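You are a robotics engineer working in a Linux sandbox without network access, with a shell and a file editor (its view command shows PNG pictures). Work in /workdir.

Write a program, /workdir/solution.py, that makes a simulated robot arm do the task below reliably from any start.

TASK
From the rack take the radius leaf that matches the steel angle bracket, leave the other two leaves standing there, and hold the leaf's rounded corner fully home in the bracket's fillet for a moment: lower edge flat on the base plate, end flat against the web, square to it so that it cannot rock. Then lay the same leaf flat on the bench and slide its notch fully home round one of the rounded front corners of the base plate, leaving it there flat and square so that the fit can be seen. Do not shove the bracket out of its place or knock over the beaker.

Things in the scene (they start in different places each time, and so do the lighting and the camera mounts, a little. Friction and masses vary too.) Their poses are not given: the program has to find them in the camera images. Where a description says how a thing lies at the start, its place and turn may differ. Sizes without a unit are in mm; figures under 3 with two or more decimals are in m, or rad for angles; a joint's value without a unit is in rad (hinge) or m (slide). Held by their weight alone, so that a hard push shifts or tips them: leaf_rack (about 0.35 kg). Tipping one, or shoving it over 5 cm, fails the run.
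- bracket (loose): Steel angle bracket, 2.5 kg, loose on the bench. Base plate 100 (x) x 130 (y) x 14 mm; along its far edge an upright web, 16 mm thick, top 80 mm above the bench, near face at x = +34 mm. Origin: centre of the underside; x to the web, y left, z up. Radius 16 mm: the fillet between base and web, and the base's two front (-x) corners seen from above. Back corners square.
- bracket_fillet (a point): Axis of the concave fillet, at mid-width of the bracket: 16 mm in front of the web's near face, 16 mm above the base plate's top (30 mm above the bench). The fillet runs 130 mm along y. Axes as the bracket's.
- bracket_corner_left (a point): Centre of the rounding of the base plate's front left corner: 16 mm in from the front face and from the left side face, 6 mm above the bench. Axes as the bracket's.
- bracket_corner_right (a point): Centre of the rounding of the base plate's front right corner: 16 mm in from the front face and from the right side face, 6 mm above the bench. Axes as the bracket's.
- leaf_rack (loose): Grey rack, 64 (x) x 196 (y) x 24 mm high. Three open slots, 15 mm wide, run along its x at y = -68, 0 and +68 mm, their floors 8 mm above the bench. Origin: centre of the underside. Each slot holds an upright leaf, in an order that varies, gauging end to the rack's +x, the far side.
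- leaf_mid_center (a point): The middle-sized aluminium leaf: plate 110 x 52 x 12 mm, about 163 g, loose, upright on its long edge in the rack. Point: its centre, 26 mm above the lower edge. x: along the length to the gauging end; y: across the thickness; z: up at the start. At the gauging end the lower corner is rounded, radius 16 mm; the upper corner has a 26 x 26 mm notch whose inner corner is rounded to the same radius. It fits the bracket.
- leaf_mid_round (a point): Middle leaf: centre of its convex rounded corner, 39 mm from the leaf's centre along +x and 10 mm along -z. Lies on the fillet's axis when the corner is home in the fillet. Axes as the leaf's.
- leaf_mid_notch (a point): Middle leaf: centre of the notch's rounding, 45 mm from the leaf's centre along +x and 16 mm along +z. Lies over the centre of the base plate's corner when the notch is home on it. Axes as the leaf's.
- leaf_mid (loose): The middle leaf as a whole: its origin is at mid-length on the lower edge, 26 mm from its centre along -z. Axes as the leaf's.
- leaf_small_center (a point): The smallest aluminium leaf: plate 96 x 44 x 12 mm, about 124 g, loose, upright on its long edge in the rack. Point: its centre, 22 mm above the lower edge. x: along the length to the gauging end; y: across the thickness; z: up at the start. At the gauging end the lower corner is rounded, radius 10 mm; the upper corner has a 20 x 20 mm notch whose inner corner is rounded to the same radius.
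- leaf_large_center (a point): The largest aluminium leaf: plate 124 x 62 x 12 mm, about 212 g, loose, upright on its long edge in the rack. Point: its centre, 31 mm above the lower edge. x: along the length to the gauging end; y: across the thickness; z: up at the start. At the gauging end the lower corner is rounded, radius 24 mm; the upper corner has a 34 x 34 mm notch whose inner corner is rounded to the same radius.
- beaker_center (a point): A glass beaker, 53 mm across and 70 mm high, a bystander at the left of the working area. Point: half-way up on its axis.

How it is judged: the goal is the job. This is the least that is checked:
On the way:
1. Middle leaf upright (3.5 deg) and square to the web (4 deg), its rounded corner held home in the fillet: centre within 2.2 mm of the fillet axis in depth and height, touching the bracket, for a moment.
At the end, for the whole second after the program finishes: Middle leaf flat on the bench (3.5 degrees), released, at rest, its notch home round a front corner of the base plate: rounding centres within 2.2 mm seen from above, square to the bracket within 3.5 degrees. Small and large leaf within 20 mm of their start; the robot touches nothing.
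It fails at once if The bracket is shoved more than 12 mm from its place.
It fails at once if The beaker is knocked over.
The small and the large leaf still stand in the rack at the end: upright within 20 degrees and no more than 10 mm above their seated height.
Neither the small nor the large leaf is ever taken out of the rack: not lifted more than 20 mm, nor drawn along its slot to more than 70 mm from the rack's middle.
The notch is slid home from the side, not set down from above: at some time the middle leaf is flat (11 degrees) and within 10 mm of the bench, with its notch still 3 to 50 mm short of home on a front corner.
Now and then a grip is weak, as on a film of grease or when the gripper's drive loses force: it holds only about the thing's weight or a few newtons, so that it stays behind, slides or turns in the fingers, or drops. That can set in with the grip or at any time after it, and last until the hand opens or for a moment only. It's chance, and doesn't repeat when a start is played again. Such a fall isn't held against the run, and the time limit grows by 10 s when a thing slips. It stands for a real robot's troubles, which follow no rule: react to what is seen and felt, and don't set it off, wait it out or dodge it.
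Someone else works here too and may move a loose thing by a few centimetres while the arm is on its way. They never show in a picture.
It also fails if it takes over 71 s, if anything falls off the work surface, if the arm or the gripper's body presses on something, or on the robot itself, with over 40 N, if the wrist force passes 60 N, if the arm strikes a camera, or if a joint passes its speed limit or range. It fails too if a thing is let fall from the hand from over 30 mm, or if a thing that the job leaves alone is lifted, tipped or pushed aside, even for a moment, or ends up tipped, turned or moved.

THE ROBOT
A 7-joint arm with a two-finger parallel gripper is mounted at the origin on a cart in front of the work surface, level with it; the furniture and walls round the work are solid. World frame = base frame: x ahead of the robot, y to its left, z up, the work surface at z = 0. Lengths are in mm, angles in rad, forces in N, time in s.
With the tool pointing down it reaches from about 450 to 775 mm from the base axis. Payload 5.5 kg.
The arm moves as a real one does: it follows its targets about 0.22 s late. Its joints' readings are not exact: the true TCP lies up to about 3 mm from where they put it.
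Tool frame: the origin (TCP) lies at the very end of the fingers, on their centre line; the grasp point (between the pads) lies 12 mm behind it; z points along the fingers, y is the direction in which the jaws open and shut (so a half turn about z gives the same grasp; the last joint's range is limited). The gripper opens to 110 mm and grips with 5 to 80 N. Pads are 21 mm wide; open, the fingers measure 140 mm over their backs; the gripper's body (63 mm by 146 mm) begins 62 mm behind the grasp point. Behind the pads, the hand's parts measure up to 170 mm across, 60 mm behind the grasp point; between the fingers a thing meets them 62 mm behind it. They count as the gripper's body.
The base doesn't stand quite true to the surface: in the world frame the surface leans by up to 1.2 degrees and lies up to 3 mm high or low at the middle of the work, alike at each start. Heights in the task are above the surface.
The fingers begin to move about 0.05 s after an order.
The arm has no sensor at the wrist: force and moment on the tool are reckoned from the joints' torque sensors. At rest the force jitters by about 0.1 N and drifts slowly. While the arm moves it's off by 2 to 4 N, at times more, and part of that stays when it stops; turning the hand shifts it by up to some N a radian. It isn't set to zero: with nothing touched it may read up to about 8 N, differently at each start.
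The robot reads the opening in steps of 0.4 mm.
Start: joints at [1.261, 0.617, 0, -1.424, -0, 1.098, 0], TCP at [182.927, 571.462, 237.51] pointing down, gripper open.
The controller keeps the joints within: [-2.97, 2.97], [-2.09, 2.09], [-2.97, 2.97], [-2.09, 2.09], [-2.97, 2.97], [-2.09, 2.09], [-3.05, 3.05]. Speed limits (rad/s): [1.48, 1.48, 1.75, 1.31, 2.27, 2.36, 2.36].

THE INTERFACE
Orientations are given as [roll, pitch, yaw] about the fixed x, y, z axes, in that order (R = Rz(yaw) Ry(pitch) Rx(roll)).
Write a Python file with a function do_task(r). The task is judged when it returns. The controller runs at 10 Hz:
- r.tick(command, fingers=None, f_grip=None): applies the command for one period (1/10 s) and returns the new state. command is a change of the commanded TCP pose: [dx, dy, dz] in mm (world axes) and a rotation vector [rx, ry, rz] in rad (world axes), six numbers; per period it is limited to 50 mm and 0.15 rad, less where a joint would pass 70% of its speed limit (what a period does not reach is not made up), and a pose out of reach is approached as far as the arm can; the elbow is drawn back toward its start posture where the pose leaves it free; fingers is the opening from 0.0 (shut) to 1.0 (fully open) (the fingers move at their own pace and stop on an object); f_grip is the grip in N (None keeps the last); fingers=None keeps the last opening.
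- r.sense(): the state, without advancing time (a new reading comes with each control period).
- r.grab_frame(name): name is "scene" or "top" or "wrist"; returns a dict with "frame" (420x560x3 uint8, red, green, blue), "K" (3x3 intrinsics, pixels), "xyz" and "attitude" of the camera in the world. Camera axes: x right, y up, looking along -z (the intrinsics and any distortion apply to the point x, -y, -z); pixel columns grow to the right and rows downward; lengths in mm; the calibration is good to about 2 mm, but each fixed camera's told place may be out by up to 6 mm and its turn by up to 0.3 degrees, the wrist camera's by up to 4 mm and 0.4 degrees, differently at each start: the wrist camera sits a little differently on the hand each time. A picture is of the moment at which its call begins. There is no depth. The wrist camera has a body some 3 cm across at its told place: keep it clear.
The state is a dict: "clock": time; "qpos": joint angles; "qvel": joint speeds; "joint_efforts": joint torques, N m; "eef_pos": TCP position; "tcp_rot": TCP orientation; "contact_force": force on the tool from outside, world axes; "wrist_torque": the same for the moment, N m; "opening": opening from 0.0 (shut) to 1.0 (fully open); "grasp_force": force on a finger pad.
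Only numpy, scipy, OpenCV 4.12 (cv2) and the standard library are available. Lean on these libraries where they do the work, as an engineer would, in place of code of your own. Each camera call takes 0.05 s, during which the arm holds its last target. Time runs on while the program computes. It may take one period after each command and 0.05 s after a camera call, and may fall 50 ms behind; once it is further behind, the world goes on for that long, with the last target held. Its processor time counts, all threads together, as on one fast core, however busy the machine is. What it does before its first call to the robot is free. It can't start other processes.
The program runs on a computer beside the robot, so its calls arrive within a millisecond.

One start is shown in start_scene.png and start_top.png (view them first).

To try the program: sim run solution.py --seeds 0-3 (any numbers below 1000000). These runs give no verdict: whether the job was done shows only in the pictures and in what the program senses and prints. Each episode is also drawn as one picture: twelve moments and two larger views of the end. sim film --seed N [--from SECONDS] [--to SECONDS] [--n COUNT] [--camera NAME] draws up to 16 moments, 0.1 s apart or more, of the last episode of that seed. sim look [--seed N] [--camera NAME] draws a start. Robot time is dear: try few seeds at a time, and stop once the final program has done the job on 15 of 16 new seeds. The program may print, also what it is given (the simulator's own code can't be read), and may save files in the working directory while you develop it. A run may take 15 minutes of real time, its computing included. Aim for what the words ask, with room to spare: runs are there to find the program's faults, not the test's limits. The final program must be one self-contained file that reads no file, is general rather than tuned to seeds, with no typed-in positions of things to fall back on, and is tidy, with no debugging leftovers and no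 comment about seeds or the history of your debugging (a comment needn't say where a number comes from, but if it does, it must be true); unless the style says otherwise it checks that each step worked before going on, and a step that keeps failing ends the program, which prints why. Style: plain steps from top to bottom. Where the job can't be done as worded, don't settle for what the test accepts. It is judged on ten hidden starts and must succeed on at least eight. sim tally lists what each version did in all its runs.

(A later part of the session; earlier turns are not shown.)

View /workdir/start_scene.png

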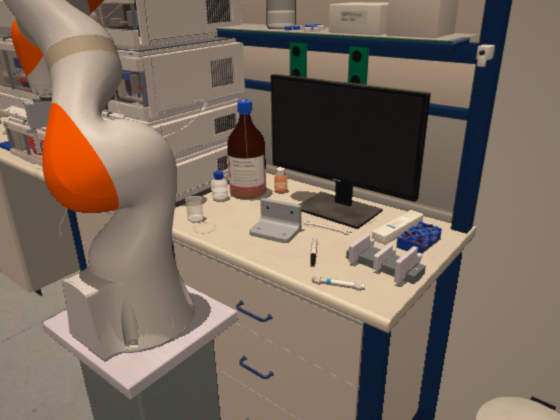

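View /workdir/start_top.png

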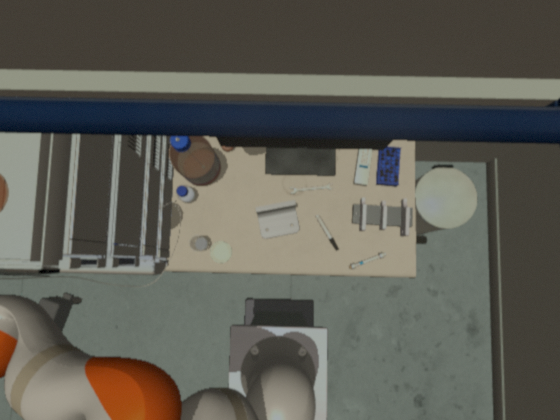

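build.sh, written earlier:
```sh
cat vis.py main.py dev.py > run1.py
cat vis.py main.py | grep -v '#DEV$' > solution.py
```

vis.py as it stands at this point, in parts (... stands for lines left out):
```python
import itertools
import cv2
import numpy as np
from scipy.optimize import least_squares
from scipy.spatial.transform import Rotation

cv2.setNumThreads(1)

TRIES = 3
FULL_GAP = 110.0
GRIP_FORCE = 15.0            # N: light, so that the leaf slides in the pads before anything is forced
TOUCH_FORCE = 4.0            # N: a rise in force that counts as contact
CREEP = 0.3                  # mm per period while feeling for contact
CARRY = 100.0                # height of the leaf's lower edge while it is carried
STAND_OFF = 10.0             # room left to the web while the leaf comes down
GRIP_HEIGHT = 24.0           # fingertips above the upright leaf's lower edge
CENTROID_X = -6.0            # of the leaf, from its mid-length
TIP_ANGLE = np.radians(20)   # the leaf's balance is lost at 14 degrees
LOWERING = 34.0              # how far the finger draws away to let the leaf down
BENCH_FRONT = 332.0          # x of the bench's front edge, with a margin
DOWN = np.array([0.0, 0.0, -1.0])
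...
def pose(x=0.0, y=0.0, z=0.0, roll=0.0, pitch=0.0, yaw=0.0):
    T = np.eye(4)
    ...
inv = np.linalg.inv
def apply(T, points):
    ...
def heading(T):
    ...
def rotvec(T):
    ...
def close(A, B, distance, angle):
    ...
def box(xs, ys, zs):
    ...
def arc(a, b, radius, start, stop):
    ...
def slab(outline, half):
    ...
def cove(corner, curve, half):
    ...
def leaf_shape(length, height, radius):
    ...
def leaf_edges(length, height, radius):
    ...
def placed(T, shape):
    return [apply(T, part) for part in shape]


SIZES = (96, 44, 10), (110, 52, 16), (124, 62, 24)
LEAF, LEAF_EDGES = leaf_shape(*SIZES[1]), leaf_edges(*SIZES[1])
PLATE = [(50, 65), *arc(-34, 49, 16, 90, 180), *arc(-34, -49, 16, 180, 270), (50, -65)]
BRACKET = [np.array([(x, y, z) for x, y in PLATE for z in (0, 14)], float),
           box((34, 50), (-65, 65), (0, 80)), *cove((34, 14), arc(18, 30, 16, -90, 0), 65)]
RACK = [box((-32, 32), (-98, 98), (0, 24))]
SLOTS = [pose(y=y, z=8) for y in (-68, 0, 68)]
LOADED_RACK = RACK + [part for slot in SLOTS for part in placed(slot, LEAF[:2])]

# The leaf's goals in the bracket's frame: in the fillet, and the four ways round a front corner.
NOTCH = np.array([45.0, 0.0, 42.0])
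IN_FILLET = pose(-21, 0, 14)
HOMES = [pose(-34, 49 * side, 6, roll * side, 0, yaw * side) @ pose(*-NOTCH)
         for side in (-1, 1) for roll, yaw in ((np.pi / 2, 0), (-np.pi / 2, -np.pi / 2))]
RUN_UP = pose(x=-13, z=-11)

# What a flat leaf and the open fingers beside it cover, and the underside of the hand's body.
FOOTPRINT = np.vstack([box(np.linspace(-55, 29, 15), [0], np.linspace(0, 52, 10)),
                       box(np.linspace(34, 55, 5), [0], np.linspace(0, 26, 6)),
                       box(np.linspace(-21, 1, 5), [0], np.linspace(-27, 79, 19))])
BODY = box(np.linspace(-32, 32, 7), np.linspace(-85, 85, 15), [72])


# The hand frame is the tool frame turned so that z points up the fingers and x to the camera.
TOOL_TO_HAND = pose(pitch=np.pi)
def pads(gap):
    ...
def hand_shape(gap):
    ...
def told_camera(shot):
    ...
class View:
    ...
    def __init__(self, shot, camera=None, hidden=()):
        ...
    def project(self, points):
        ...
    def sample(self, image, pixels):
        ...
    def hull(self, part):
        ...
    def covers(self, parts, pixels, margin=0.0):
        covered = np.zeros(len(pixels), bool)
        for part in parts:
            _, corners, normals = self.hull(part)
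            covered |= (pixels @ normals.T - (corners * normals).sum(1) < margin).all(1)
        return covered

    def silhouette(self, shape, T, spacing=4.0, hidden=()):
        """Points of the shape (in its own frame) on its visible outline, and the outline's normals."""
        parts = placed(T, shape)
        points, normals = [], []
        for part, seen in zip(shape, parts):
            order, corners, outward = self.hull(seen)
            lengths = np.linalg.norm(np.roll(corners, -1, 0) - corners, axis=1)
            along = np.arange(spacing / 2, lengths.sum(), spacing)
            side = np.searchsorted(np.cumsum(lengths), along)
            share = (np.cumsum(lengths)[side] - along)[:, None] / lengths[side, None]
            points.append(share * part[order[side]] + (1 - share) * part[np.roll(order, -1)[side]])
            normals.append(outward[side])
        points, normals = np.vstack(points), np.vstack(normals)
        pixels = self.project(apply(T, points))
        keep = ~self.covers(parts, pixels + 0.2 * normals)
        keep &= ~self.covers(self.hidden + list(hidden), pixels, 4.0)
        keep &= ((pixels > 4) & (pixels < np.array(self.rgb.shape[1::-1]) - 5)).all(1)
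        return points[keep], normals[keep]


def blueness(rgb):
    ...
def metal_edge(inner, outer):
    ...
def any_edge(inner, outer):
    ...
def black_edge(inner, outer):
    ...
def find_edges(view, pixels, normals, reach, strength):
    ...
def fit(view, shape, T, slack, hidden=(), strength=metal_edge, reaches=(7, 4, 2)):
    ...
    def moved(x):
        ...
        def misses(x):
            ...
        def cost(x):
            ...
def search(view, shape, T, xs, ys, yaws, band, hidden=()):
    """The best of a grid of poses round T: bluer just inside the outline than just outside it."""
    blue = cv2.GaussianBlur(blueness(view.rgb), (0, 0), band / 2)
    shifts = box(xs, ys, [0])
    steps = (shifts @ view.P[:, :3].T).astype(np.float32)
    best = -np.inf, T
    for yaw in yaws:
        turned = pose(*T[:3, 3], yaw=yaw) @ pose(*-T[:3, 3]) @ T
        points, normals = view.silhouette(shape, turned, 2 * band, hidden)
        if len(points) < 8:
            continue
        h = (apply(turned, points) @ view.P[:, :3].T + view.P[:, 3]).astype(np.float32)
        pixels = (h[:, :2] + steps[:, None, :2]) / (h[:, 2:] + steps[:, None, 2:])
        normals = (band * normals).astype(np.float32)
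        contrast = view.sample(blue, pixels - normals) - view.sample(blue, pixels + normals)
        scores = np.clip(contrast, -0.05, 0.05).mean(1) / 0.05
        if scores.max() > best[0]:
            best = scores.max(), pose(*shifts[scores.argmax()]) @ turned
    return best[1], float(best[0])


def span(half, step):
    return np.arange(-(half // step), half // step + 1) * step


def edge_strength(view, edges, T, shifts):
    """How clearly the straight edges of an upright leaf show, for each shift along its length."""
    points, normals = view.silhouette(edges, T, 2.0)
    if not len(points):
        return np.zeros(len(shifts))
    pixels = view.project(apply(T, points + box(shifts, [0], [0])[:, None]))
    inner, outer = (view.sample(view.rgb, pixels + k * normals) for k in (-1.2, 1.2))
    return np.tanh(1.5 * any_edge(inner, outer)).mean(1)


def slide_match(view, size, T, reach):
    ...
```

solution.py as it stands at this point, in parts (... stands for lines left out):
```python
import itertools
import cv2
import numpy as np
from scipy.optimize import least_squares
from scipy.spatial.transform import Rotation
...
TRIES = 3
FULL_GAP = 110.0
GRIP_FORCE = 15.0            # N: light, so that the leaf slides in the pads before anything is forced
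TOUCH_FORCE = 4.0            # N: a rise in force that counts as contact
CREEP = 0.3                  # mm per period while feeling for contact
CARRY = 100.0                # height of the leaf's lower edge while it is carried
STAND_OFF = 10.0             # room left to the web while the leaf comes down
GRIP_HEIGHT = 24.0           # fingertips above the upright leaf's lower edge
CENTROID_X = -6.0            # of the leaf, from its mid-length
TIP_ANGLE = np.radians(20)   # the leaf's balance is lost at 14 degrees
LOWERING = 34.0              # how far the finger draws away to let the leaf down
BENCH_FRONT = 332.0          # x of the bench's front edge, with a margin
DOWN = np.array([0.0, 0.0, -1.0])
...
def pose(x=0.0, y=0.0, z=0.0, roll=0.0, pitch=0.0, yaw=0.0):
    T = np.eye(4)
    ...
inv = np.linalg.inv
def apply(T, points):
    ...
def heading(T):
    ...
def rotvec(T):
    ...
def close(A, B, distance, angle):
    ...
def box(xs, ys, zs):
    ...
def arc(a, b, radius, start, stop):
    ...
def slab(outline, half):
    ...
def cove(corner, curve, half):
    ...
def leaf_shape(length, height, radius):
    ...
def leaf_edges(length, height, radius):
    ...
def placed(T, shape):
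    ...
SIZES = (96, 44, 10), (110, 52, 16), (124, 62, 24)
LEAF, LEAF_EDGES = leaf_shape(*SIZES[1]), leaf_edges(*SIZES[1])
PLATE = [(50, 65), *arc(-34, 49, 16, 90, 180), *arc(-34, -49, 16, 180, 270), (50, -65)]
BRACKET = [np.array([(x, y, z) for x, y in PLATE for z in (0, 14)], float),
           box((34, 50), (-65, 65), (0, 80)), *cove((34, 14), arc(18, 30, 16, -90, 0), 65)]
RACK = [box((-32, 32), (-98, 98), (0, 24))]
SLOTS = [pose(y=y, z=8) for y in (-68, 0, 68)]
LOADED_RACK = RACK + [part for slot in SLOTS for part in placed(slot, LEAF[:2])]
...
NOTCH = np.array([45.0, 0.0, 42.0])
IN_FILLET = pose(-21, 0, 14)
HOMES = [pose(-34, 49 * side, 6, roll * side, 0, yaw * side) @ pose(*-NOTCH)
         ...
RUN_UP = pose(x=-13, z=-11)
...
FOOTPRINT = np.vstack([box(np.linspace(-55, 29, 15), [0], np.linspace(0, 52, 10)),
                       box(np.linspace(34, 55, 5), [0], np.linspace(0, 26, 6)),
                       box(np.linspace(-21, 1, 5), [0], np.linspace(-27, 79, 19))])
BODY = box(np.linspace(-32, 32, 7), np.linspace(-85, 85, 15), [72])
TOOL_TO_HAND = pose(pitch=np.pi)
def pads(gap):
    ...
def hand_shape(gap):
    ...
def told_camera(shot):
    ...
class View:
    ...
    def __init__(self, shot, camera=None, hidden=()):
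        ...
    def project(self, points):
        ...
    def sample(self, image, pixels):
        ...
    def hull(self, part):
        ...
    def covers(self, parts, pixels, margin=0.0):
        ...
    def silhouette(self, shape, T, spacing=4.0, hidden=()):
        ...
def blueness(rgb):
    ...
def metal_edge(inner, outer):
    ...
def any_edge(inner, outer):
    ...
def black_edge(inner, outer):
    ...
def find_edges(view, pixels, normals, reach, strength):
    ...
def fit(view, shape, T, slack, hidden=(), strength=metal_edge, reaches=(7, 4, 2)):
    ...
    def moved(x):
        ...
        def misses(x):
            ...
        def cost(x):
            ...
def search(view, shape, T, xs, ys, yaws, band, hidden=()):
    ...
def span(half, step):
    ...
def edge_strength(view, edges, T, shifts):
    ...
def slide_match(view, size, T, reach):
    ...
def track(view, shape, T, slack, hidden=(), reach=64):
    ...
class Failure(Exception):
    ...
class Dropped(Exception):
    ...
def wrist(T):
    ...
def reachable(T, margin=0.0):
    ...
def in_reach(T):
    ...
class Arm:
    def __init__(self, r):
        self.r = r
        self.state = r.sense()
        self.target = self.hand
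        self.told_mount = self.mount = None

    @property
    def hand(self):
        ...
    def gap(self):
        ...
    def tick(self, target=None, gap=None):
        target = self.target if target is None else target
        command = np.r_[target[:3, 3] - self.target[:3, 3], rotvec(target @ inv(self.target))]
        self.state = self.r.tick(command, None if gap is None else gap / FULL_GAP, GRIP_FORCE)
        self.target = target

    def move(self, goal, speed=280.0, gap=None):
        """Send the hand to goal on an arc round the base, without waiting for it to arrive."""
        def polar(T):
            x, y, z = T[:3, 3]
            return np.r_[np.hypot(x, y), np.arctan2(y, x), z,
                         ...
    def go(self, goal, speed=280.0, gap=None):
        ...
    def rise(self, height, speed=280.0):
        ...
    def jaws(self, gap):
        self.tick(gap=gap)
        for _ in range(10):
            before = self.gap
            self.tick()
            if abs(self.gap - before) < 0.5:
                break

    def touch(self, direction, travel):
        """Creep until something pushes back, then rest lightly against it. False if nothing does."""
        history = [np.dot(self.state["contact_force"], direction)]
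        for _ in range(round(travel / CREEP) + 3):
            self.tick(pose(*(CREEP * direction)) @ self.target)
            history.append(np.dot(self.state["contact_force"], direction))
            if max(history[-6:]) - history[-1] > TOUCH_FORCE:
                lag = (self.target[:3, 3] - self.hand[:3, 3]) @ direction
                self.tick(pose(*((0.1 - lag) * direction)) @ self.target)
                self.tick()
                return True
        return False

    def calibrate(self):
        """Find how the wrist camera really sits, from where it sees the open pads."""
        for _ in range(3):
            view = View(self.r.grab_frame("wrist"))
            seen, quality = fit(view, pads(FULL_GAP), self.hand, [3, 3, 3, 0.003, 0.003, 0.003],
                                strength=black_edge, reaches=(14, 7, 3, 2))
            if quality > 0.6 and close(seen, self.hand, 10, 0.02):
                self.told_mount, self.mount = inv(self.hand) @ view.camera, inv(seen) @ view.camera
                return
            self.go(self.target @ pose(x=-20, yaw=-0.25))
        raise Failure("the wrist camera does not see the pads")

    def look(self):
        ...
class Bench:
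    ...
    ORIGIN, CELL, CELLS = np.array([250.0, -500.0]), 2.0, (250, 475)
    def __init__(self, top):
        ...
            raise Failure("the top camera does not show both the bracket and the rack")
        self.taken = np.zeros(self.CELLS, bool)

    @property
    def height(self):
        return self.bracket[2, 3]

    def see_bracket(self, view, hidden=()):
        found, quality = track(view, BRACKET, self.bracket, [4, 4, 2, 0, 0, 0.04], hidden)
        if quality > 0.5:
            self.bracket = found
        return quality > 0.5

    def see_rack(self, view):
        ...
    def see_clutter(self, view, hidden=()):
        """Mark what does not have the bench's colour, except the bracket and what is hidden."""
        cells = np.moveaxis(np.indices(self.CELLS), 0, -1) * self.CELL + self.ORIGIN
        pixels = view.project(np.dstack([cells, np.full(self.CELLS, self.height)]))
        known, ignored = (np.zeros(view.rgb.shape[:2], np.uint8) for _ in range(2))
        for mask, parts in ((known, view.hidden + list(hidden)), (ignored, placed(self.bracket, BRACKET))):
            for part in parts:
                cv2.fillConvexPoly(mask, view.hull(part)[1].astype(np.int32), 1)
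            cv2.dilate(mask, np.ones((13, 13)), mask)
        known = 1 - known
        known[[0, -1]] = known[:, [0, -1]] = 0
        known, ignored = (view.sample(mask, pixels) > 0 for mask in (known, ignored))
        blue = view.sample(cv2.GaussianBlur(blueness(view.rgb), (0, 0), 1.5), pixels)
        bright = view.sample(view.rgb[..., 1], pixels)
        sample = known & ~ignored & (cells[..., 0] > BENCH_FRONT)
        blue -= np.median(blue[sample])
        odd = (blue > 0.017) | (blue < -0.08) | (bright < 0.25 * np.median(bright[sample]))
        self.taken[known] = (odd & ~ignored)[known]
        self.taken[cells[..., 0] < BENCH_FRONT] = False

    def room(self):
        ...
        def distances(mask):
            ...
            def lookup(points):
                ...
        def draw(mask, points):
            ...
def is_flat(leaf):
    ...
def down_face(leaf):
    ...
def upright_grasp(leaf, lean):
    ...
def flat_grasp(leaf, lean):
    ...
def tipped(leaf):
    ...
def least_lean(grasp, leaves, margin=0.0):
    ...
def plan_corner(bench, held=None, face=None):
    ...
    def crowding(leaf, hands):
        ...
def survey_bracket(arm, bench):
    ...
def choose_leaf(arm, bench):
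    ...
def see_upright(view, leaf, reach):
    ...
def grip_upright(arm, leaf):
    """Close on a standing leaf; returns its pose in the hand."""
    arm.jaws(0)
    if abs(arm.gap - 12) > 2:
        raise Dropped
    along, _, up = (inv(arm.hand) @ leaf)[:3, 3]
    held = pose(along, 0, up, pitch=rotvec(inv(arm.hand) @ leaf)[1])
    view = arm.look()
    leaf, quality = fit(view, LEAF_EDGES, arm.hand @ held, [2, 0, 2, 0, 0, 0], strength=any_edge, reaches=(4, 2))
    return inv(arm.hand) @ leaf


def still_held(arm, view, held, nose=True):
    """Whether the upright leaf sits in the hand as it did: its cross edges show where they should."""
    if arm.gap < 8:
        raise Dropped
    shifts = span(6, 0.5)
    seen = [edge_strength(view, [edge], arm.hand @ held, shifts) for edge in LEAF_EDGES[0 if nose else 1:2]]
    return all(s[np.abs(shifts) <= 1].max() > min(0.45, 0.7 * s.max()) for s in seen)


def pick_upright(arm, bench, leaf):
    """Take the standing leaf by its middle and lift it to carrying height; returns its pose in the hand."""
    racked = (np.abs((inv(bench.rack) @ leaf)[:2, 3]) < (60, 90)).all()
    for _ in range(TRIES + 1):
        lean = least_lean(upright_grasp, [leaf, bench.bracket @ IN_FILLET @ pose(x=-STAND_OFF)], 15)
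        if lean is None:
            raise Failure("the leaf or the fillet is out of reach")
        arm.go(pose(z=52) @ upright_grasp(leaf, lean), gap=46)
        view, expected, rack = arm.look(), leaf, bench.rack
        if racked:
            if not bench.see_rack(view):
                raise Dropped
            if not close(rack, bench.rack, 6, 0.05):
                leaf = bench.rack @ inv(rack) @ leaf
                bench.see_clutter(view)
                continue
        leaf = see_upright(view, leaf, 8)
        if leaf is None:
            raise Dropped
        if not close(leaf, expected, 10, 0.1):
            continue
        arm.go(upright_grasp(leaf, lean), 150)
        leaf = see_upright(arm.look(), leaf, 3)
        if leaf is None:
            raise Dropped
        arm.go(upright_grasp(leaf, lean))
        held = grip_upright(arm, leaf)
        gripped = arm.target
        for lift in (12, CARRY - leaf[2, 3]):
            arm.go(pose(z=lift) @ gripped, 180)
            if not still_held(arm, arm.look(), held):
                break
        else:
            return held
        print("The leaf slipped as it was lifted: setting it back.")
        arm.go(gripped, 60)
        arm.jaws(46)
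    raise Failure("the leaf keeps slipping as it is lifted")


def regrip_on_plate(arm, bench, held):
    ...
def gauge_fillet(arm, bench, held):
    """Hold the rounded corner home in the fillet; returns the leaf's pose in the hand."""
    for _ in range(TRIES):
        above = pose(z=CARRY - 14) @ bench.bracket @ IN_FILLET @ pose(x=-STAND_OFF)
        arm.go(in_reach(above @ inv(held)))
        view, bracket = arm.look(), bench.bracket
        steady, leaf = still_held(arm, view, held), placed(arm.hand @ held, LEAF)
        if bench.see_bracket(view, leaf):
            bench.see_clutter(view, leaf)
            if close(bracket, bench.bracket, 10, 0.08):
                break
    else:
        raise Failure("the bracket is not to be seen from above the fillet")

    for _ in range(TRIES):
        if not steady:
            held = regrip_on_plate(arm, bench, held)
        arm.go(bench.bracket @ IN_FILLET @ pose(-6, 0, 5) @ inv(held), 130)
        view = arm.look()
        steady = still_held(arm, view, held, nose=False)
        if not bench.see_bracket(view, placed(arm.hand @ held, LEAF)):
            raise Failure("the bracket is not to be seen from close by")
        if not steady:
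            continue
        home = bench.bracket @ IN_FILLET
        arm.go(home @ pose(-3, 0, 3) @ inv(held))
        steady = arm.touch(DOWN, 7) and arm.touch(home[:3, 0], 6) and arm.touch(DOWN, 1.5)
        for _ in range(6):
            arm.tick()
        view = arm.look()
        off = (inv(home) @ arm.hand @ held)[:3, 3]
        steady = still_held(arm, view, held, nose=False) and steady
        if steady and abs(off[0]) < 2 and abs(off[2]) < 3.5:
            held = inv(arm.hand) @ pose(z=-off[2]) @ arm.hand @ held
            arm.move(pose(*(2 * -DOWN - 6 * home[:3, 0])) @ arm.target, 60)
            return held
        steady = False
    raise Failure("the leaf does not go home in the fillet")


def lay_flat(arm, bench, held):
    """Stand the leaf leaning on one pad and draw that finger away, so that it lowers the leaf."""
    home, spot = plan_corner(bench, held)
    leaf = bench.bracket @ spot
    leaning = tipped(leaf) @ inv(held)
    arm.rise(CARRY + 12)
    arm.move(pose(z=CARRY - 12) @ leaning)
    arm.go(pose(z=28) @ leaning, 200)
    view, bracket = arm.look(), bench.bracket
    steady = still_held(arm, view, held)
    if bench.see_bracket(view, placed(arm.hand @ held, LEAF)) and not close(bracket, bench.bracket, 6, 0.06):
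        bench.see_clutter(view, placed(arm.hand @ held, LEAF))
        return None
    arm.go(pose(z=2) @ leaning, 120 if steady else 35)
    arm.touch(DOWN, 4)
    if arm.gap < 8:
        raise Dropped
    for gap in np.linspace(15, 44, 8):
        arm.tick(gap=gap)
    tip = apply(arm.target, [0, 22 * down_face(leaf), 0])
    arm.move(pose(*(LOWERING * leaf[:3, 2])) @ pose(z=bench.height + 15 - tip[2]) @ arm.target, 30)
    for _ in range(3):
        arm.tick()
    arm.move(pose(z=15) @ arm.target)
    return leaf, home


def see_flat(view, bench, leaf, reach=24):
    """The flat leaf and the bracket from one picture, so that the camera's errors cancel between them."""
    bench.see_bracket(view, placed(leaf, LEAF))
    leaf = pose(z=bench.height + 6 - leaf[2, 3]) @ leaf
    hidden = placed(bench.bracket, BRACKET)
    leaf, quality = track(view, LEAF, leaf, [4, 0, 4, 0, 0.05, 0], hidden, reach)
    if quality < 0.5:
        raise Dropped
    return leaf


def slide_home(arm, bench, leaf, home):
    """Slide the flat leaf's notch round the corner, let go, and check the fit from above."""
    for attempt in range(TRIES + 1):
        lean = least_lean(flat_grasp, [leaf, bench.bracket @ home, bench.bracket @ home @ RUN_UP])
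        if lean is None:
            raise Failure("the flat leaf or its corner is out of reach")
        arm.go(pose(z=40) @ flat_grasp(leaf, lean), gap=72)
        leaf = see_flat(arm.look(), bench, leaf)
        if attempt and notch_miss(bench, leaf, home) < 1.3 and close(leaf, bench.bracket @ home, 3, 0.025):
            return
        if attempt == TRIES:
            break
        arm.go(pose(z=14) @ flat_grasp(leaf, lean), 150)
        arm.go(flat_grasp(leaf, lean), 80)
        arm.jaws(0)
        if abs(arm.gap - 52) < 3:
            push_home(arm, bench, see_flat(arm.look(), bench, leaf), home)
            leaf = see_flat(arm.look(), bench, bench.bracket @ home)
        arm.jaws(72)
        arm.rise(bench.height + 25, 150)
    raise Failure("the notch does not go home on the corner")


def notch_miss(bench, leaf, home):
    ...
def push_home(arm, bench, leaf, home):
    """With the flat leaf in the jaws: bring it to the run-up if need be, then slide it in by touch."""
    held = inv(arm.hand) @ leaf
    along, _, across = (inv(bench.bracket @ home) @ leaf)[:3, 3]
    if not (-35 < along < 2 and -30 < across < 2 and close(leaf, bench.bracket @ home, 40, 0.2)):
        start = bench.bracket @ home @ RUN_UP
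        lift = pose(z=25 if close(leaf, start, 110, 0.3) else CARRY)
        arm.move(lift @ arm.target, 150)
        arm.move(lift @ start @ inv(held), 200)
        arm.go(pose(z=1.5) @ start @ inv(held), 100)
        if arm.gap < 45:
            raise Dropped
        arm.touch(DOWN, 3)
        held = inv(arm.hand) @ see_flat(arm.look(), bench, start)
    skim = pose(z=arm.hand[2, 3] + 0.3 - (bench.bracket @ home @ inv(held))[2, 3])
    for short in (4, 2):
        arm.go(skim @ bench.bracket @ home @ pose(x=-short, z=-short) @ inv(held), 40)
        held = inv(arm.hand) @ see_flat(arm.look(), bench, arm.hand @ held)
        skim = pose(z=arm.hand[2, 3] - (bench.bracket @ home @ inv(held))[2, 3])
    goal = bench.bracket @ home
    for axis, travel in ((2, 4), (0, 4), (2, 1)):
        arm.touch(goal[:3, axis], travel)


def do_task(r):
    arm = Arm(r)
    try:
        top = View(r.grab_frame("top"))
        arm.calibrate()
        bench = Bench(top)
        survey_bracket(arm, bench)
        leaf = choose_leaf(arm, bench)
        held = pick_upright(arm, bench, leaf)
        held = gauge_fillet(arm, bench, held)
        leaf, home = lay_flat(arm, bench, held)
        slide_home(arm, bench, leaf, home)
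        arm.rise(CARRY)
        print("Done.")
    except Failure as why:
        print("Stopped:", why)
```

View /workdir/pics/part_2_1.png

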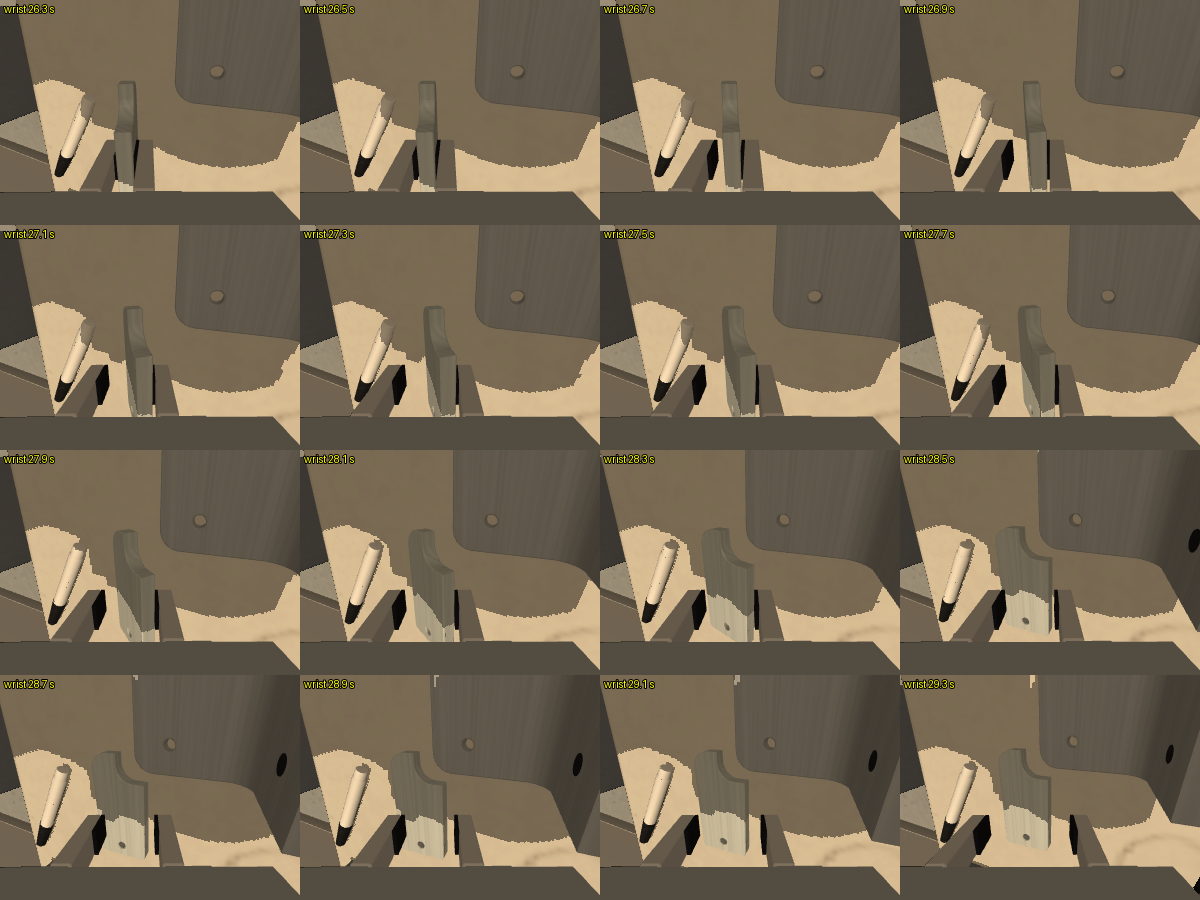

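```bash
cd /workdir; python3 - <<'E'
s=open('vis.py').read()
a=s.index('def edge_strength')
s=s[:a]+'''def cross_edge(view, edge, T, reach):
    """How clearly an edge across an upright leaf shows, for each half millimetre along the leaf."""
    points = np.linspace(*edge, 9) + box(span(reach + 1, 0.5), [0], [0])[:, None]
    colours = view.sample(view.rgb, view.project(apply(T, points))).mean(1)
    return np.tanh(1.5 * any_edge(colours[:-4], colours[4:]))


def slide_match(view, size, T, reach):
    """Where along its length an upright leaf of this size best explains the picture, and how well."""
    edges = [edge for edge in leaf_edges(*size)[:3] if len(view.silhouette([edge], T)[0])]
    scores = sum((cross_edge(view, edge, T, reach) for edge in edges), 0 * span(reach, 0.5)) / 3
    return T @ pose(x=span(reach, 0.5)[scores.argmax()]), float(scores.max())
'''
s=s.replace('''    blue = cv2.GaussianBlur(blueness(view.rgb), (0, 0), band / 2)
''','''    blue = cv2.GaussianBlur(blueness(view.rgb), (0, 0), band / 2)
    blue[view.mask(view.hidden + list(hidden), 2) > 0] = np.nan
''').replace("view.silhouette(shape, turned, 2 * band, hidden)","view.silhouette(shape, turned, 2 * band)").replace("np.clip(contrast, -0.05, 0.05)","np.clip(np.nan_to_num(contrast), -0.05, 0.05)")
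s=s.replace('''    def silhouette(''','''    def mask(self, parts, margin):
        mask = np.zeros(self.rgb.shape[:2], np.uint8)
        for part in parts:
            cv2.fillConvexPoly(mask, np.round(self.hull(part)[1]).astype(np.int32), 1)
        return cv2.dilate(mask, np.ones((2 * margin + 1,) * 2))

    def silhouette(''')
s=s.replace("box(np.linspace(-55, 29, 15), [0], np.linspace(0, 52, 10))","box(np.linspace(-55, 29, 15), [0], np.linspace(-8, 52, 11))").replace("np.linspace(0, 26, 6)","np.linspace(-8, 26, 7)")
s=s.replace("TOUCH_FORCE = 4.0            # N: a rise in force that counts as contact\n","")
open('vis.py','w').write(s)

s=open('main.py').read()
a=s.index('        known, ignored = (np.zeros');b=s.index('        known[[0, -1]]')
s=s[:a]+'''        known = 1 - view.mask(view.hidden + list(hidden), 6)
        ignored = view.mask(placed(self.bracket, BRACKET), 6)
'''+s[b:]
a=s.index('    def touch');b=s.index('    def calibrate')
s=s[:a]+'''    def touch(self, direction, travel, force=3.0):
        """Creep until the force against the hand rises, then rest there. False if it does not."""
        history = [np.dot(self.state["contact_force"], direction)]
        begin = self.hand  #DEV
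        for step in [CREEP] * round(travel / CREEP) + [0.0] * 3:
            self.tick(pose(*(step * direction)) @ self.target)
            history.append(np.dot(self.state["contact_force"], direction))
            if max(history[-5:]) - history[-1] > force:
                lag = (self.target[:3, 3] - self.hand[:3, 3]) @ direction
                self.tick(pose(*(min(0.0, 0.1 - lag) * direction)) @ self.target)
                history.append(np.dot(self.state["contact_force"], direction))  #DEV
                self.tick()
                log('  touch', direction, (self.hand[:3,3]-begin[:3,3])@direction, history[0]-np.r_[history[-6:], np.dot(self.state["contact_force"], direction)])  #DEV
                return True
        log('  NO touch', direction, history[0]-np.array(history))  #DEV
        return False

'''+s[b:]
s=s.replace('''        self.told_mount = self.mount = None
''','''        self.told_mount = self.mount = None
        self.gripped = 0.0
''').replace('''        self.target = target

    def move''','''        self.target = target
        if gap is not None:
            self.gripped = 0.0
        if self.gap < self.gripped - 4:
            raise Dropped

    def move''')
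s=s.replace('''    def touch(''','''    def grip(self, width):
        """Close on something of this width. From then on, losing it raises Dropped."""
        self.jaws(0)
        if abs(self.gap - width) < 3:
            self.gripped = width
        log('grip', self.gap)  #DEV
        return bool(self.gripped)

    def touch(''')
s=s.replace('''    arm.jaws(0)
    if abs(arm.gap - 12) > 2:
''','''    if not arm.grip(12):
''').replace('''        arm.jaws(0)
        if abs(arm.gap - 52) < 3:''','''        if arm.grip(52):''').replace('''        if arm.gap < 45:
            raise Dropped
''','').replace('''    arm.touch(DOWN, 4)
    if arm.gap < 8:
        raise Dropped
''','''    arm.touch(DOWN, 4)
''')
a=s.index('def still_held');b=s.index('def pick_upright')
s=s[:a]+'''def still_held(arm, view, held, nose=True):
    """Whether the upright leaf sits in the hand as it did: its cross edges show where they should."""
    seen = [cross_edge(view, edge, arm.hand @ held, 4) for edge in LEAF_EDGES[0 if nose else 1:2]]
    peaks = [s[6:11].max() - max(s[:8].min(), s[9:].min()) for s in seen]
    log('held', arm.state['grasp_force'], np.array(peaks), [int(s.argmax())-8 for s in seen]); show(view, [(LEAF_EDGES, arm.hand @ held)])  #DEV
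    return min(peaks) > 0.07


'''+s[b:]
s=s.replace('''    def see_bracket(self, view, hidden=()):
        found, quality = track(view, BRACKET, self.bracket, [4, 4, 2, 0, 0, 0.04], hidden)''','''    def see_bracket(self, view, hidden=(), whole=True):
        """Its height is taken only from pictures that show the whole of it."""
        found, quality = track(view, BRACKET, self.bracket, [4, 4, 2 * whole, 0, 0, 0.04], hidden)''')
s=s.replace("    bench.see_bracket(view, placed(leaf, LEAF))","    bench.see_bracket(view, placed(leaf, LEAF), whole=False)")
a=s.index('def lay_flat');b=s.index('    arm.go(pose(z=2) @ leaning')
s=s[:a]+'''def lay_flat(arm, bench, held):
    """Stand the leaf leaning on one pad and draw that finger away, so that it lowers the leaf."""
    for _ in range(TRIES):
        home, spot = plan_corner(bench, held)
        leaf = bench.bracket @ spot
        leaning = tipped(leaf) @ inv(held)
        arm.rise(CARRY + 12)
        arm.move(pose(z=CARRY - 12) @ leaning)
        arm.go(pose(z=28) @ leaning, 200)
        view, bracket, hidden = arm.look(), bench.bracket, placed(arm.hand @ held, LEAF)
        steady = still_held(arm, view, held)
        bench.see_bracket(view, hidden, whole=False)
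        if close(bracket, bench.bracket, 6, 0.06):
            break
        bench.see_clutter(view, hidden)
    else:
        raise Failure("the bracket does not stay in its place")
'''+s[b:]
s=s.replace('''    for short in (4, 2):''','''    for short in (4, 1.5):''').replace('''    for axis, travel in ((2, 4), (0, 4), (2, 1)):
        arm.touch(goal[:3, axis], travel)''','''    for axis in (2, 0):
        arm.touch(goal[:3, axis], 2.4, 1.2)''')
s=s.replace("arm.touch(home[:3, 0], 6)","arm.touch(home[:3, 0], 5.5)")
s=s.replace(" @ leaf @ pose(45,0,42) @ pose(-45,0,-42)"," @ leaf")
a=s.index('def do_task')
s=s[:a]+'''def find_dropped(arm, bench):
    """Look from above for the leaf near where it left the hand."""
    x, y, _ = arm.hand[:3, 3]
    arm.jaws(50)
    arm.rise(CARRY + 30)
    arm.go(in_reach(pose(x - 10, y, 200)), gap=FULL_GAP)
    show(arm.look(), [])  #DEV
    raise Failure("dropped")


def do_task(r):
    arm = Arm(r)
    try:
        top = View(r.grab_frame("top"))
        arm.calibrate()
        bench = Bench(top)
        survey_bracket(arm, bench)
        leaf = choose_leaf(arm, bench)
        try:
            held = pick_upright(arm, bench, leaf)
            held = gauge_fillet(arm, bench, held)
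            leaf, home = lay_flat(arm, bench, held)
            slide_home(arm, bench, leaf, home)
        except Dropped:
            log('DROPPED')  #DEV
            find_dropped(arm, bench)
        arm.rise(CARRY)
        print("Done.")
    except Failure as why:
        print("Stopped:", why)
'''
open('main.py','w').write(s)
E
sh build.sh; sim run run1.py --seeds 0,2,8,11,20,4 > o.txt; grep -v 'track 7.* \(0.9\|1.0\)' o.txt
```

```text
seed 0: ran (23.28 s, 0.48 s of it while the program computed)
  peaks (forces smoothed over 0.04 s; joint_speed as a share of its limit): {'wrist_N': 35.65, 'joint_speed': 0.49}
  printed:
    tag 024990
    0.1 cal [-1.88 -0.97  2.43  0.    0.    0.01] 0.87
    0.4 top [444.   129.     0.     0.     0.     6.88] 0.92 [ 511.  -130.     0.     0.     0.    27.5] 0.64
    6.2 rack [ 505.79 -123.86   -0.09    0.      0.     24.63] 0.64 0.99
    6.2 sizes [0.68 0.31 0.31 0.42 0.7  0.43 0.22 0.5  0.72] [1.45 2.1  1.61]
    7.5 rack [ 505.29 -124.98    0.54    0.      0.     24.64] 0.56 0.83
    7.5 upright [ 503.3  -126.29    7.91    0.      0.     24.69] 0.63 0.71
    8.7 upright [ 504.53 -126.28    7.91    0.      0.     24.68] 0.34 0.46
    9.4 grip 11.91
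    9.4 gripped 11.91 [  8.09   0.   -23.38   0.    -5.     0.  ] [  7.98   0.   -24.09   0.    -5.    -0.  ] 0.57
    10.1 held 15.0 [0.21 0.13] [5, 2]
    11.3 held 15.0 [0.12 0.11] [8, 5]
    13.3 held 15.0 [0.11 0.11] [6, 2]
    14.7 held 15.01 [0.2] [2]
    17.8   NO touch [ 0.  0. -1.] [ 0.    0.05 -0.03 -0.09  0.14  0.32  0.43  0.47  0.43  0.56  0.74  0.96  0.8   0.7   0.56  0.6   0.29  0.43  0.7   0.82  0.84  0.53  0.58  0.07 -0.24 -0.24  0.89]
    18.5 FILLET False [-2.45  0.19 -3.32] [ 3.27 -0.39 29.88]
    18.5 held 15.0 [0.05] [-7]
    The leaf slipped in the fingers: gripping it again on the base plate.
    19.8 upright [410.69 124.21  14.29   0.     0.     9.82] 0.28 0.34
    19.8 DROPPED
    Stopped: dropped
seed 2: ran (43.23 s, 0.48 s of it while the program computed)
  peaks (forces smoothed over 0.04 s; joint_speed as a share of its limit): {'wrist_N': 30.27, 'joint_speed': 0.54}
  printed:
    tag 055285
    0.1 cal [-2.7  -0.38  0.56 -0.03  0.   -0.01] 0.83
    0.4 top [472.    38.     0.     0.     0.   -20.63] 0.83 [ 504.   -298.      0.      0.      0.    -20.63] 0.72
    6.5 rack [ 498.29 -293.66    0.92    0.      0.    -20.75] 0.76 0.93
    6.5 sizes [0.35 0.69 0.59 0.75 0.37 0.23 0.28 0.45 0.77] [2.22 1.49 1.79]
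    7.8 rack [ 497.58 -294.22   -0.46    0.      0.    -20.76] 0.67 0.94
    7.8 upright [ 472.21 -357.27    8.92    0.      0.    -20.3 ] 0.64 0.55
    9.0 upright [ 473.74 -358.08    8.92    0.      0.    -20.9 ] 0.45 0.7
    9.7 grip 11.91
    9.7 gripped 11.91 [  6.     0.   -24.02   0.     0.     0.  ] [  6.09   0.   -23.92   0.     0.     0.  ] 0.6
    10.4 held 14.99 [0.93 0.13] [-1, -4]
    11.6 held 14.99 [0.93 0.12] [-1, -4]
    14.2 held 14.99 [0.59 0.09] [-4, -5]
    15.6 held 14.99 [0.04] [-5]
    The leaf slipped in the fingers: gripping it again on the base plate.
    16.8 upright [437.89  43.84  14.36   0.     0.   -17.93] 0.39 0.72
    17.5 grip 11.91
    17.5 gripped 11.91 [  5.95   0.   -24.03   0.     0.01   0.  ] [  6.06   0.   -23.48   0.     0.01  -0.  ] 0.57
    18.2 held 14.99 [0.45] [0]
    19.9   touch [ 0.  0. -1.] 2.5 [ 0.02 -0.14 -0.24 -0.11  7.73 24.06 18.78]
    21.5   touch [ 0.95 -0.31  0.  ] 3.32 [-1.26 -1.28 -1.23  0.51  4.1   6.74  3.96]
    21.9   touch [ 0.  0. -1.] 0.08 [ 0.   -1.51  7.1  14.62  6.82]
    22.5 FILLET True [0.19 0.1  0.58] [-6.46  1.45  6.36]
    22.5 held 15.0 [0.43] [-1]
    22.5 track 7 [468.57  33.56   0.65   0.     0.   -18.34] 0.79
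    22.8   home [-79.  91.   6.  90.   0.   0.] 130.62 0.09
    22.8   home [-76.  94.   6. -90.   0. -90.] 197.3 0.0
    22.8 plan 215.28 [-76.  94.   6. -90.   0. -90.] [-30.   0.  75.   0.   0.   0.]
    26.1 held 15.0 [0.88 0.37] [3, 0]
    26.1 track 7 [467.62  34.98   0.65   0.     0.   -18.76] 0.88
    27.9   touch [ 0.  0. -1.] 1.31 [ 0.09 -0.2   0.21  1.78  6.55  9.91  8.66]
    31.6 track 7 [ 498.24  167.28    6.65  -90.      0.   -108.31] 0.87
    31.6 CORNER [-41.62   0.    62.21  -0.    -0.44   0.  ] 75.31
    33.5 grip 51.75
    33.6 track 7 [467.97  34.06   0.65   0.     0.   -18.66] 0.86
    36.7   touch [ 0.  0. -1.] 2.44 [ 0.01 -0.04 -0.06 -0.01 13.68 26.29 20.08]
    39.2   touch [ 0.95 -0.32  0.  ] 1.46 [0.14 0.31 0.14 0.21 3.21 6.02 4.14]
    40.1   touch [-0.32 -0.95  0.  ] 1.48 [-0.67 -0.82 -1.16 -0.73  1.29  3.54  2.56]
    41.6 track 7 [ 425.21  146.76    6.65  -90.      0.   -108.6 ] 0.84
    41.6 CORNER [ 0.21 -0.   -0.77 -0.   -0.19  0.  ] 0.63
    Done.
seed 8: ran (38.71 s, 1.06 s of it while the program computed)
  peaks (forces smoothed over 0.04 s; joint_speed as a share of its limit): {'wrist_N': 29.54, 'joint_speed': 0.52}
  printed:
    tag 059900
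    0.1 cal [-0.64  1.57  1.88 -0.04  0.   -0.01] 0.84
    0.3 top [416.   234.     0.     0.     0.    41.25] 1.0 [ 504.   -207.      0.      0.      0.      6.88] 0.86
    4.2 track 7 [417.83 238.84  -0.71   0.     0.    38.62] 0.67
    6.3 rack [ 503.67 -202.77    0.75    0.      0.      6.06] 0.78 0.97
    6.3 sizes [0.31 0.38 0.72 0.53 0.74 0.54 0.91 0.41 0.42] [1.82 2.37 1.66]
    7.6 rack [ 502.94 -203.16    0.92    0.      0.      6.07] 0.71 0.97
    7.6 upright [ 501.19 -203.32    8.75    0.      0.      6.74] 0.6 0.55
    8.8 upright [ 501.25 -203.38    8.75    0.      0.      6.18] 0.45 0.68
    9.5 grip 11.91
    9.5 gripped 11.91 [  6.     0.   -24.01   0.     0.     0.  ] [  6.02   0.   -23.62  -0.     0.     0.  ] 0.61
    10.2 held 15.0 [0.56 0.39] [1, -2]
    11.4 held 15.0 [0.69 0.34] [2, -1]
    14.1 held 15.0 [0.82 0.52] [0, -1]
    14.1 track 7 [417.82 237.56  -0.8    0.     0.    38.77] 0.86
    15.5 held 15.0 [0.37] [0]
    17.8   touch [ 0.  0. -1.] 4.21 [ 0.03 -0.02 -0.1   0.01 12.26 23.85 16.91]
    19.4   touch [0.78 0.63 0.  ] 3.08 [-0.18 -0.05 -0.08  2.29  5.6   8.38  4.88]
    19.8   touch [ 0.  0. -1.] 0.05 [ 0.   -2.18  5.52 15.48  7.97]
    20.5 FILLET True [ 0.08 -0.01 -1.16] [-5.06  0.03 14.3 ]
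    20.5 held 15.0 [0.47] [-1]
    20.5 track 7 [418.21 237.78   0.07   0.     0.    38.69] 0.88
    20.8   home [-79. -91.   6. -90.   0.   0.] 2.62 0.09
    20.8   home [-76. -94.   6.  90.   0.  90.] 11.52 0.0
    20.8   home [-79.  91.   6.  90.   0.   0.] 1034.42 0.17
    20.8 plan 11.52 [-76. -94.   6.  90.   0.  90.] [0. 0. 0. 0. 0. 0.]
    24.1 held 15.0 [0.89 0.45] [1, 0]
    24.2 track 7 [418.37 238.01   0.07   0.     0.    38.7 ] 0.67
    26.1   touch [ 0.  0. -1.] 1.6 [-0.04 -0.09 -0.09  1.88  7.87 14.06 11.24]
    29.9 track 7 [418.12 239.14   0.07   0.     0.    38.65] 0.8
    30.0 track 7 [416.19  99.22   6.07  90.     0.   128.03] 0.68
    30.0 CORNER [-14.07   0.   -12.89   0.    -0.62   0.  ] 19.11
    31.9 grip 51.75
    32.0 track 7 [418.51 238.06   0.07   0.     0.    39.55] 0.65
    32.1 track 7 [416.6   98.24   6.07  90.    -0.   128.35] 0.62
    33.2 track 7 [418.58 238.07   0.07   0.     0.    39.56] 0.77
    33.3 track 7 [419.23 111.25   6.07  90.    -0.   129.47] 0.58
    33.8 track 7 [418.71 238.13   0.07   0.     0.    39.54] 0.86
    33.8 track 7 [419.19 116.     6.07  90.    -0.   128.97] 0.83
    34.6   touch [0.77 0.64 0.  ] 1.33 [ 0.13 -0.08  0.27 -0.05  1.15  2.67  1.96]
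    35.4   touch [-0.64  0.77  0.  ] 1.09 [-0.22 -0.12  0.04 -0.13  2.9   5.68  4.23]
    35.5 track 7 [418.71 238.17   0.07   0.     0.    39.52] 0.88
    35.5 track 7 [419.41 117.7    6.07  90.     0.   128.9 ] 0.82
    36.9 track 7 [419.28 118.01   6.07  90.     0.   128.7 ] 0.71
    36.9 CORNER [ 1.02  0.   -0.16  0.   -0.84 -0.  ] 0.64
    Done.
seed 11: ran (27.4 s, 0.8 s of it while the program computed)
  peaks (forces smoothed over 0.04 s; joint_speed as a share of its limit): {'wrist_N': 31.41, 'joint_speed': 0.48}
  printed:
    tag 026023
    0.1 cal [-2.97 -0.98 -0.34 -0.02 -0.    0.02] 0.87
    0.4 top [416.   171.     0.     0.     0.    13.75] 0.97 [ 532.   -256.      0.      0.      0.    -20.63] 0.59
    4.1 track 7 [422.89 172.21  -1.03   0.     0.    15.48] 0.89
    6.4 rack [ 535.94 -250.04    0.35    0.      0.    -19.35] 0.68 0.97
    6.4 sizes [0.61 0.39 0.43 0.35 0.59 0.36 0.32 0.39 0.7 ] [1.44 1.9  1.36]
    7.7 rack [ 535.19 -249.93    1.25    0.      0.    -19.36] 0.66 0.79
    7.7 upright [ 535.68 -249.91    8.35    0.      0.    -19.26] 0.63 0.68
    8.9 upright [ 534.7  -249.55    8.35    0.      0.    -19.46] 0.38 0.83
    9.5 grip 11.91
    9.5 gripped 11.91 [  8.02   0.   -23.41   0.    -5.     0.  ] [  8.09  -0.   -23.01  -0.    -5.     0.  ] 0.06
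    10.2 held 15.0 [0.06 0.55] [7, 0]
    The leaf slipped as it was lifted: setting it back.
    12.5 rack [ 535.11 -250.05    1.52    0.      0.    -19.35] 0.66 0.8
    12.5 upright [ 537.42 -250.07    8.35    0.      0.    -19.36] 0.64 0.65
    13.7 upright [ 534.6  -249.01    8.35    0.      0.    -19.51] 0.37 0.8
    14.5 grip 11.91
    14.5 gripped 11.91 [  8.06   0.   -23.4    0.    -5.     0.  ] [  8.26  -0.   -23.04   0.    -5.    -0.  ] 0.17
    15.2 held 15.0 [0.06 0.57] [7, 0]
    The leaf slipped as it was lifted: setting it back.
    17.6 rack [ 535.01 -250.15    1.56    0.      0.    -19.33] 0.61 0.78
    17.6 upright [ 535.59 -249.      8.35    0.      0.    -19.38] 0.63 0.76
    18.7 upright [ 534.72 -248.64    8.35    0.      0.    -19.55] 0.37 0.82
    19.3 grip 11.91
    19.4 gripped 11.91 [  8.02   0.   -23.41   0.    -5.     0.  ] [  8.1    0.   -23.07   0.    -5.    -0.  ] 0.08
    20.0 held 14.99 [0.07 0.55] [7, 0]
    The leaf slipped as it was lifted: setting it back.
    22.4 rack [ 535.04 -250.12    1.55    0.      0.    -19.34] 0.55 0.81
    22.4 upright [ 535.52 -248.56    8.35    0.      0.    -19.39] 0.63 0.76
    23.5 upright [ 534.79 -248.14    8.35    0.      0.    -19.55] 0.37 0.84
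    24.1 grip 11.91
    24.1 gripped 11.91 [  8.02   0.   -23.43   0.    -5.     0.  ] [  8.13   0.   -23.12   0.    -5.     0.  ] 0.2
    24.8 held 14.99 [0.04 0.55] [7, 0]
    The leaf slipped as it was lifted: setting it back.
    Stopped: the leaf keeps slipping as it is lifted
seed 20: ran (12.27 s, 0.42 s of it while the program computed)
  peaks (forces smoothed over 0.04 s; joint_speed as a share of its limit): {'wrist_N': 2.14, 'joint_speed': 0.48}
  printed:
    tag 009852
    0.1 cal [ 0.44  0.08  2.66 -0.01  0.    0.01] 0.97
    0.3 top [437.   171.     0.     0.     0.    34.38] 1.0 [ 434.  -214.     0.     0.     0.    27.5] 0.5
    6.3 rack [ 430.52 -207.19   -0.9     0.      0.     26.96] 0.56 0.98
    6.3 sizes [0.28 0.37 0.56 0.62 0.33 0.29 0.35 0.77 0.66] [1.65 1.28 1.95]
    7.8 rack [ 428.98 -208.33   -2.27    0.      0.     26.88] 0.33 0.94
    7.8 upright [ 395.96 -148.94    7.1     0.      0.     27.07] 0.49 0.35
    8.9 upright [ 398.   -148.32    7.1     0.      0.     27.24] 0.26 0.29
    8.9 DROPPED
    Stopped: dropped
seed 4: ran (41.26 s, 0.56 s of it while the program computed)
  peaks (forces smoothed over 0.04 s; joint_speed as a share of its limit): {'wrist_N': 30.91, 'joint_speed': 0.54}
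  printed:
    tag 003688
    0.1 cal [ 1.04  0.17 -1.93  0.    0.    0.02] 0.93
    0.3 top [472.  10.   0.   0.   0.   0.] 0.99 [ 511.   -312.      0.      0.      0.     -6.88] 0.68
    6.5 rack [ 519.75 -312.33    1.      0.      0.     -7.54] 0.83 1.0
    6.5 sizes [0.42 0.88 0.36 0.48 0.46 0.92 0.86 0.35 0.35] [2.66 1.69 1.69]
    7.8 rack [ 518.4  -313.34   -0.13    0.      0.     -7.51] 0.64 0.95
    7.8 upright [ 513.06 -381.22    9.      0.      0.     -8.  ] 0.76 0.7
    8.9 upright [ 513.2  -381.57    9.      0.      0.     -7.52] 0.49 0.81
    9.5 grip 11.91
    9.6 gripped 11.91 [  6.     0.   -24.01   0.    -0.     0.  ] [  5.94  -0.   -24.43  -0.    -0.    -0.  ] 0.54
    10.2 held 14.99 [0.77 0.46] [1, -2]
    11.5 held 14.99 [0.97 0.52] [1, -2]
    14.0 held 14.99 [0.8 0.4] [0, -3]
    15.5 held 14.99 [0.43] [-2]
    18.2   touch [ 0.  0. -1.] 5.5 [ 0.23  0.11  0.02  0.23  7.78 21.6  16.48]
    19.7   touch [1.   0.01 0.  ] 2.98 [1.02 0.97 0.87 1.15 4.07 6.77 4.05]
    20.1   touch [ 0.  0. -1.] 0.06 [ 0.   -1.57  6.77 16.49  8.58]
    20.7 FILLET True [-0.07 -0.02 -2.41] [-7.19  2.76 11.44]
    20.7 held 15.0 [0.58] [-2]
    21.0   home [-79. -91.   6. -90.   0.   0.] 201.75 0.17
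    21.0   home [-76. -94.   6.  90.   0.  90.] 64.0 0.0
    21.0   home [-79.  91.   6.  90.   0.   0.] 202.19 0.17
    21.0   home [-76.  94.   6. -90.   0. -90.] 204.0 0.0
    21.0 plan 74.95 [-76. -94.   6.  90.   0.  90.] [-30.   0.   0.   0.   0.   0.]
    24.4 held 15.0 [0.81 0.38] [2, 2]
    24.4 track 7 [475.76  10.58   0.59   0.     0.     1.96] 0.76
    26.4   touch [ 0.  0. -1.] 1.89 [ 0.23  0.6   0.51  2.2   8.68 15.92 12.79]
    30.3 track 7 [476.65   9.63   0.59   0.     0.     1.21] 0.69
    30.3 track 7 [ 390.91 -127.96    6.59   90.      0.     90.59] 0.71
    30.3 CORNER [-41.76   0.   -12.63   0.    -0.62  -0.  ] 43.92
    32.2 grip 51.75
    32.2 track 7 [476.94   9.47   0.59   0.     0.     0.84] 0.78
    32.2 track 7 [ 391.28 -129.01    6.59   90.      0.     91.01] 0.72
    34.8   touch [ 0.  0. -1.] 1.81 [ 0.07  0.1  -0.   -0.06 18.63 33.59 25.24]
    34.9 track 7 [477.     9.67   0.59   0.     0.     1.19] 0.76
    34.9 track 7 [391.49 -98.74   6.59  90.     0.    90.82] 0.74
    35.8 track 7 [477.26   9.55   0.59   0.     0.     1.21] 0.88
    35.8 track 7 [398.88 -90.17   6.59  90.    -0.    91.26] 0.7
    36.4 track 7 [401.84 -86.66   6.59  90.    -0.    90.79] 0.75
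    37.3   touch [1.   0.02 0.  ] 1.56 [-0.04 -0.2  -0.   -0.18  1.55  3.68  2.32]
    38.2   touch [-0.02  1.    0.  ] 1.35 [-0.44 -0.52 -0.46 -0.14  3.78  6.08  4.85]
    38.2 track 7 [403.26 -85.48   6.59  90.     0.    90.8 ] 0.76
    39.7 track 7 [403.12 -84.71   6.59  90.     0.    90.72] 0.7
    39.7 CORNER [ 1.54  0.   -0.34  0.   -0.57 -0.  ] 1.13
    Done.
seed 0 drawn, picture: /workdir/pics/film_16_0.png
seed 2 drawn, picture: /workdir/pics/film_16_2.png
seed 4 drawn, picture: /workdir/pics/film_16_4.png
seed 8 drawn, picture: /workdir/pics/film_16_8.png
seed 11 drawn, picture: /workdir/pics/film_16_11.png
seed 20 drawn, picture: /workdir/pics/film_16_20.png
6 run
```

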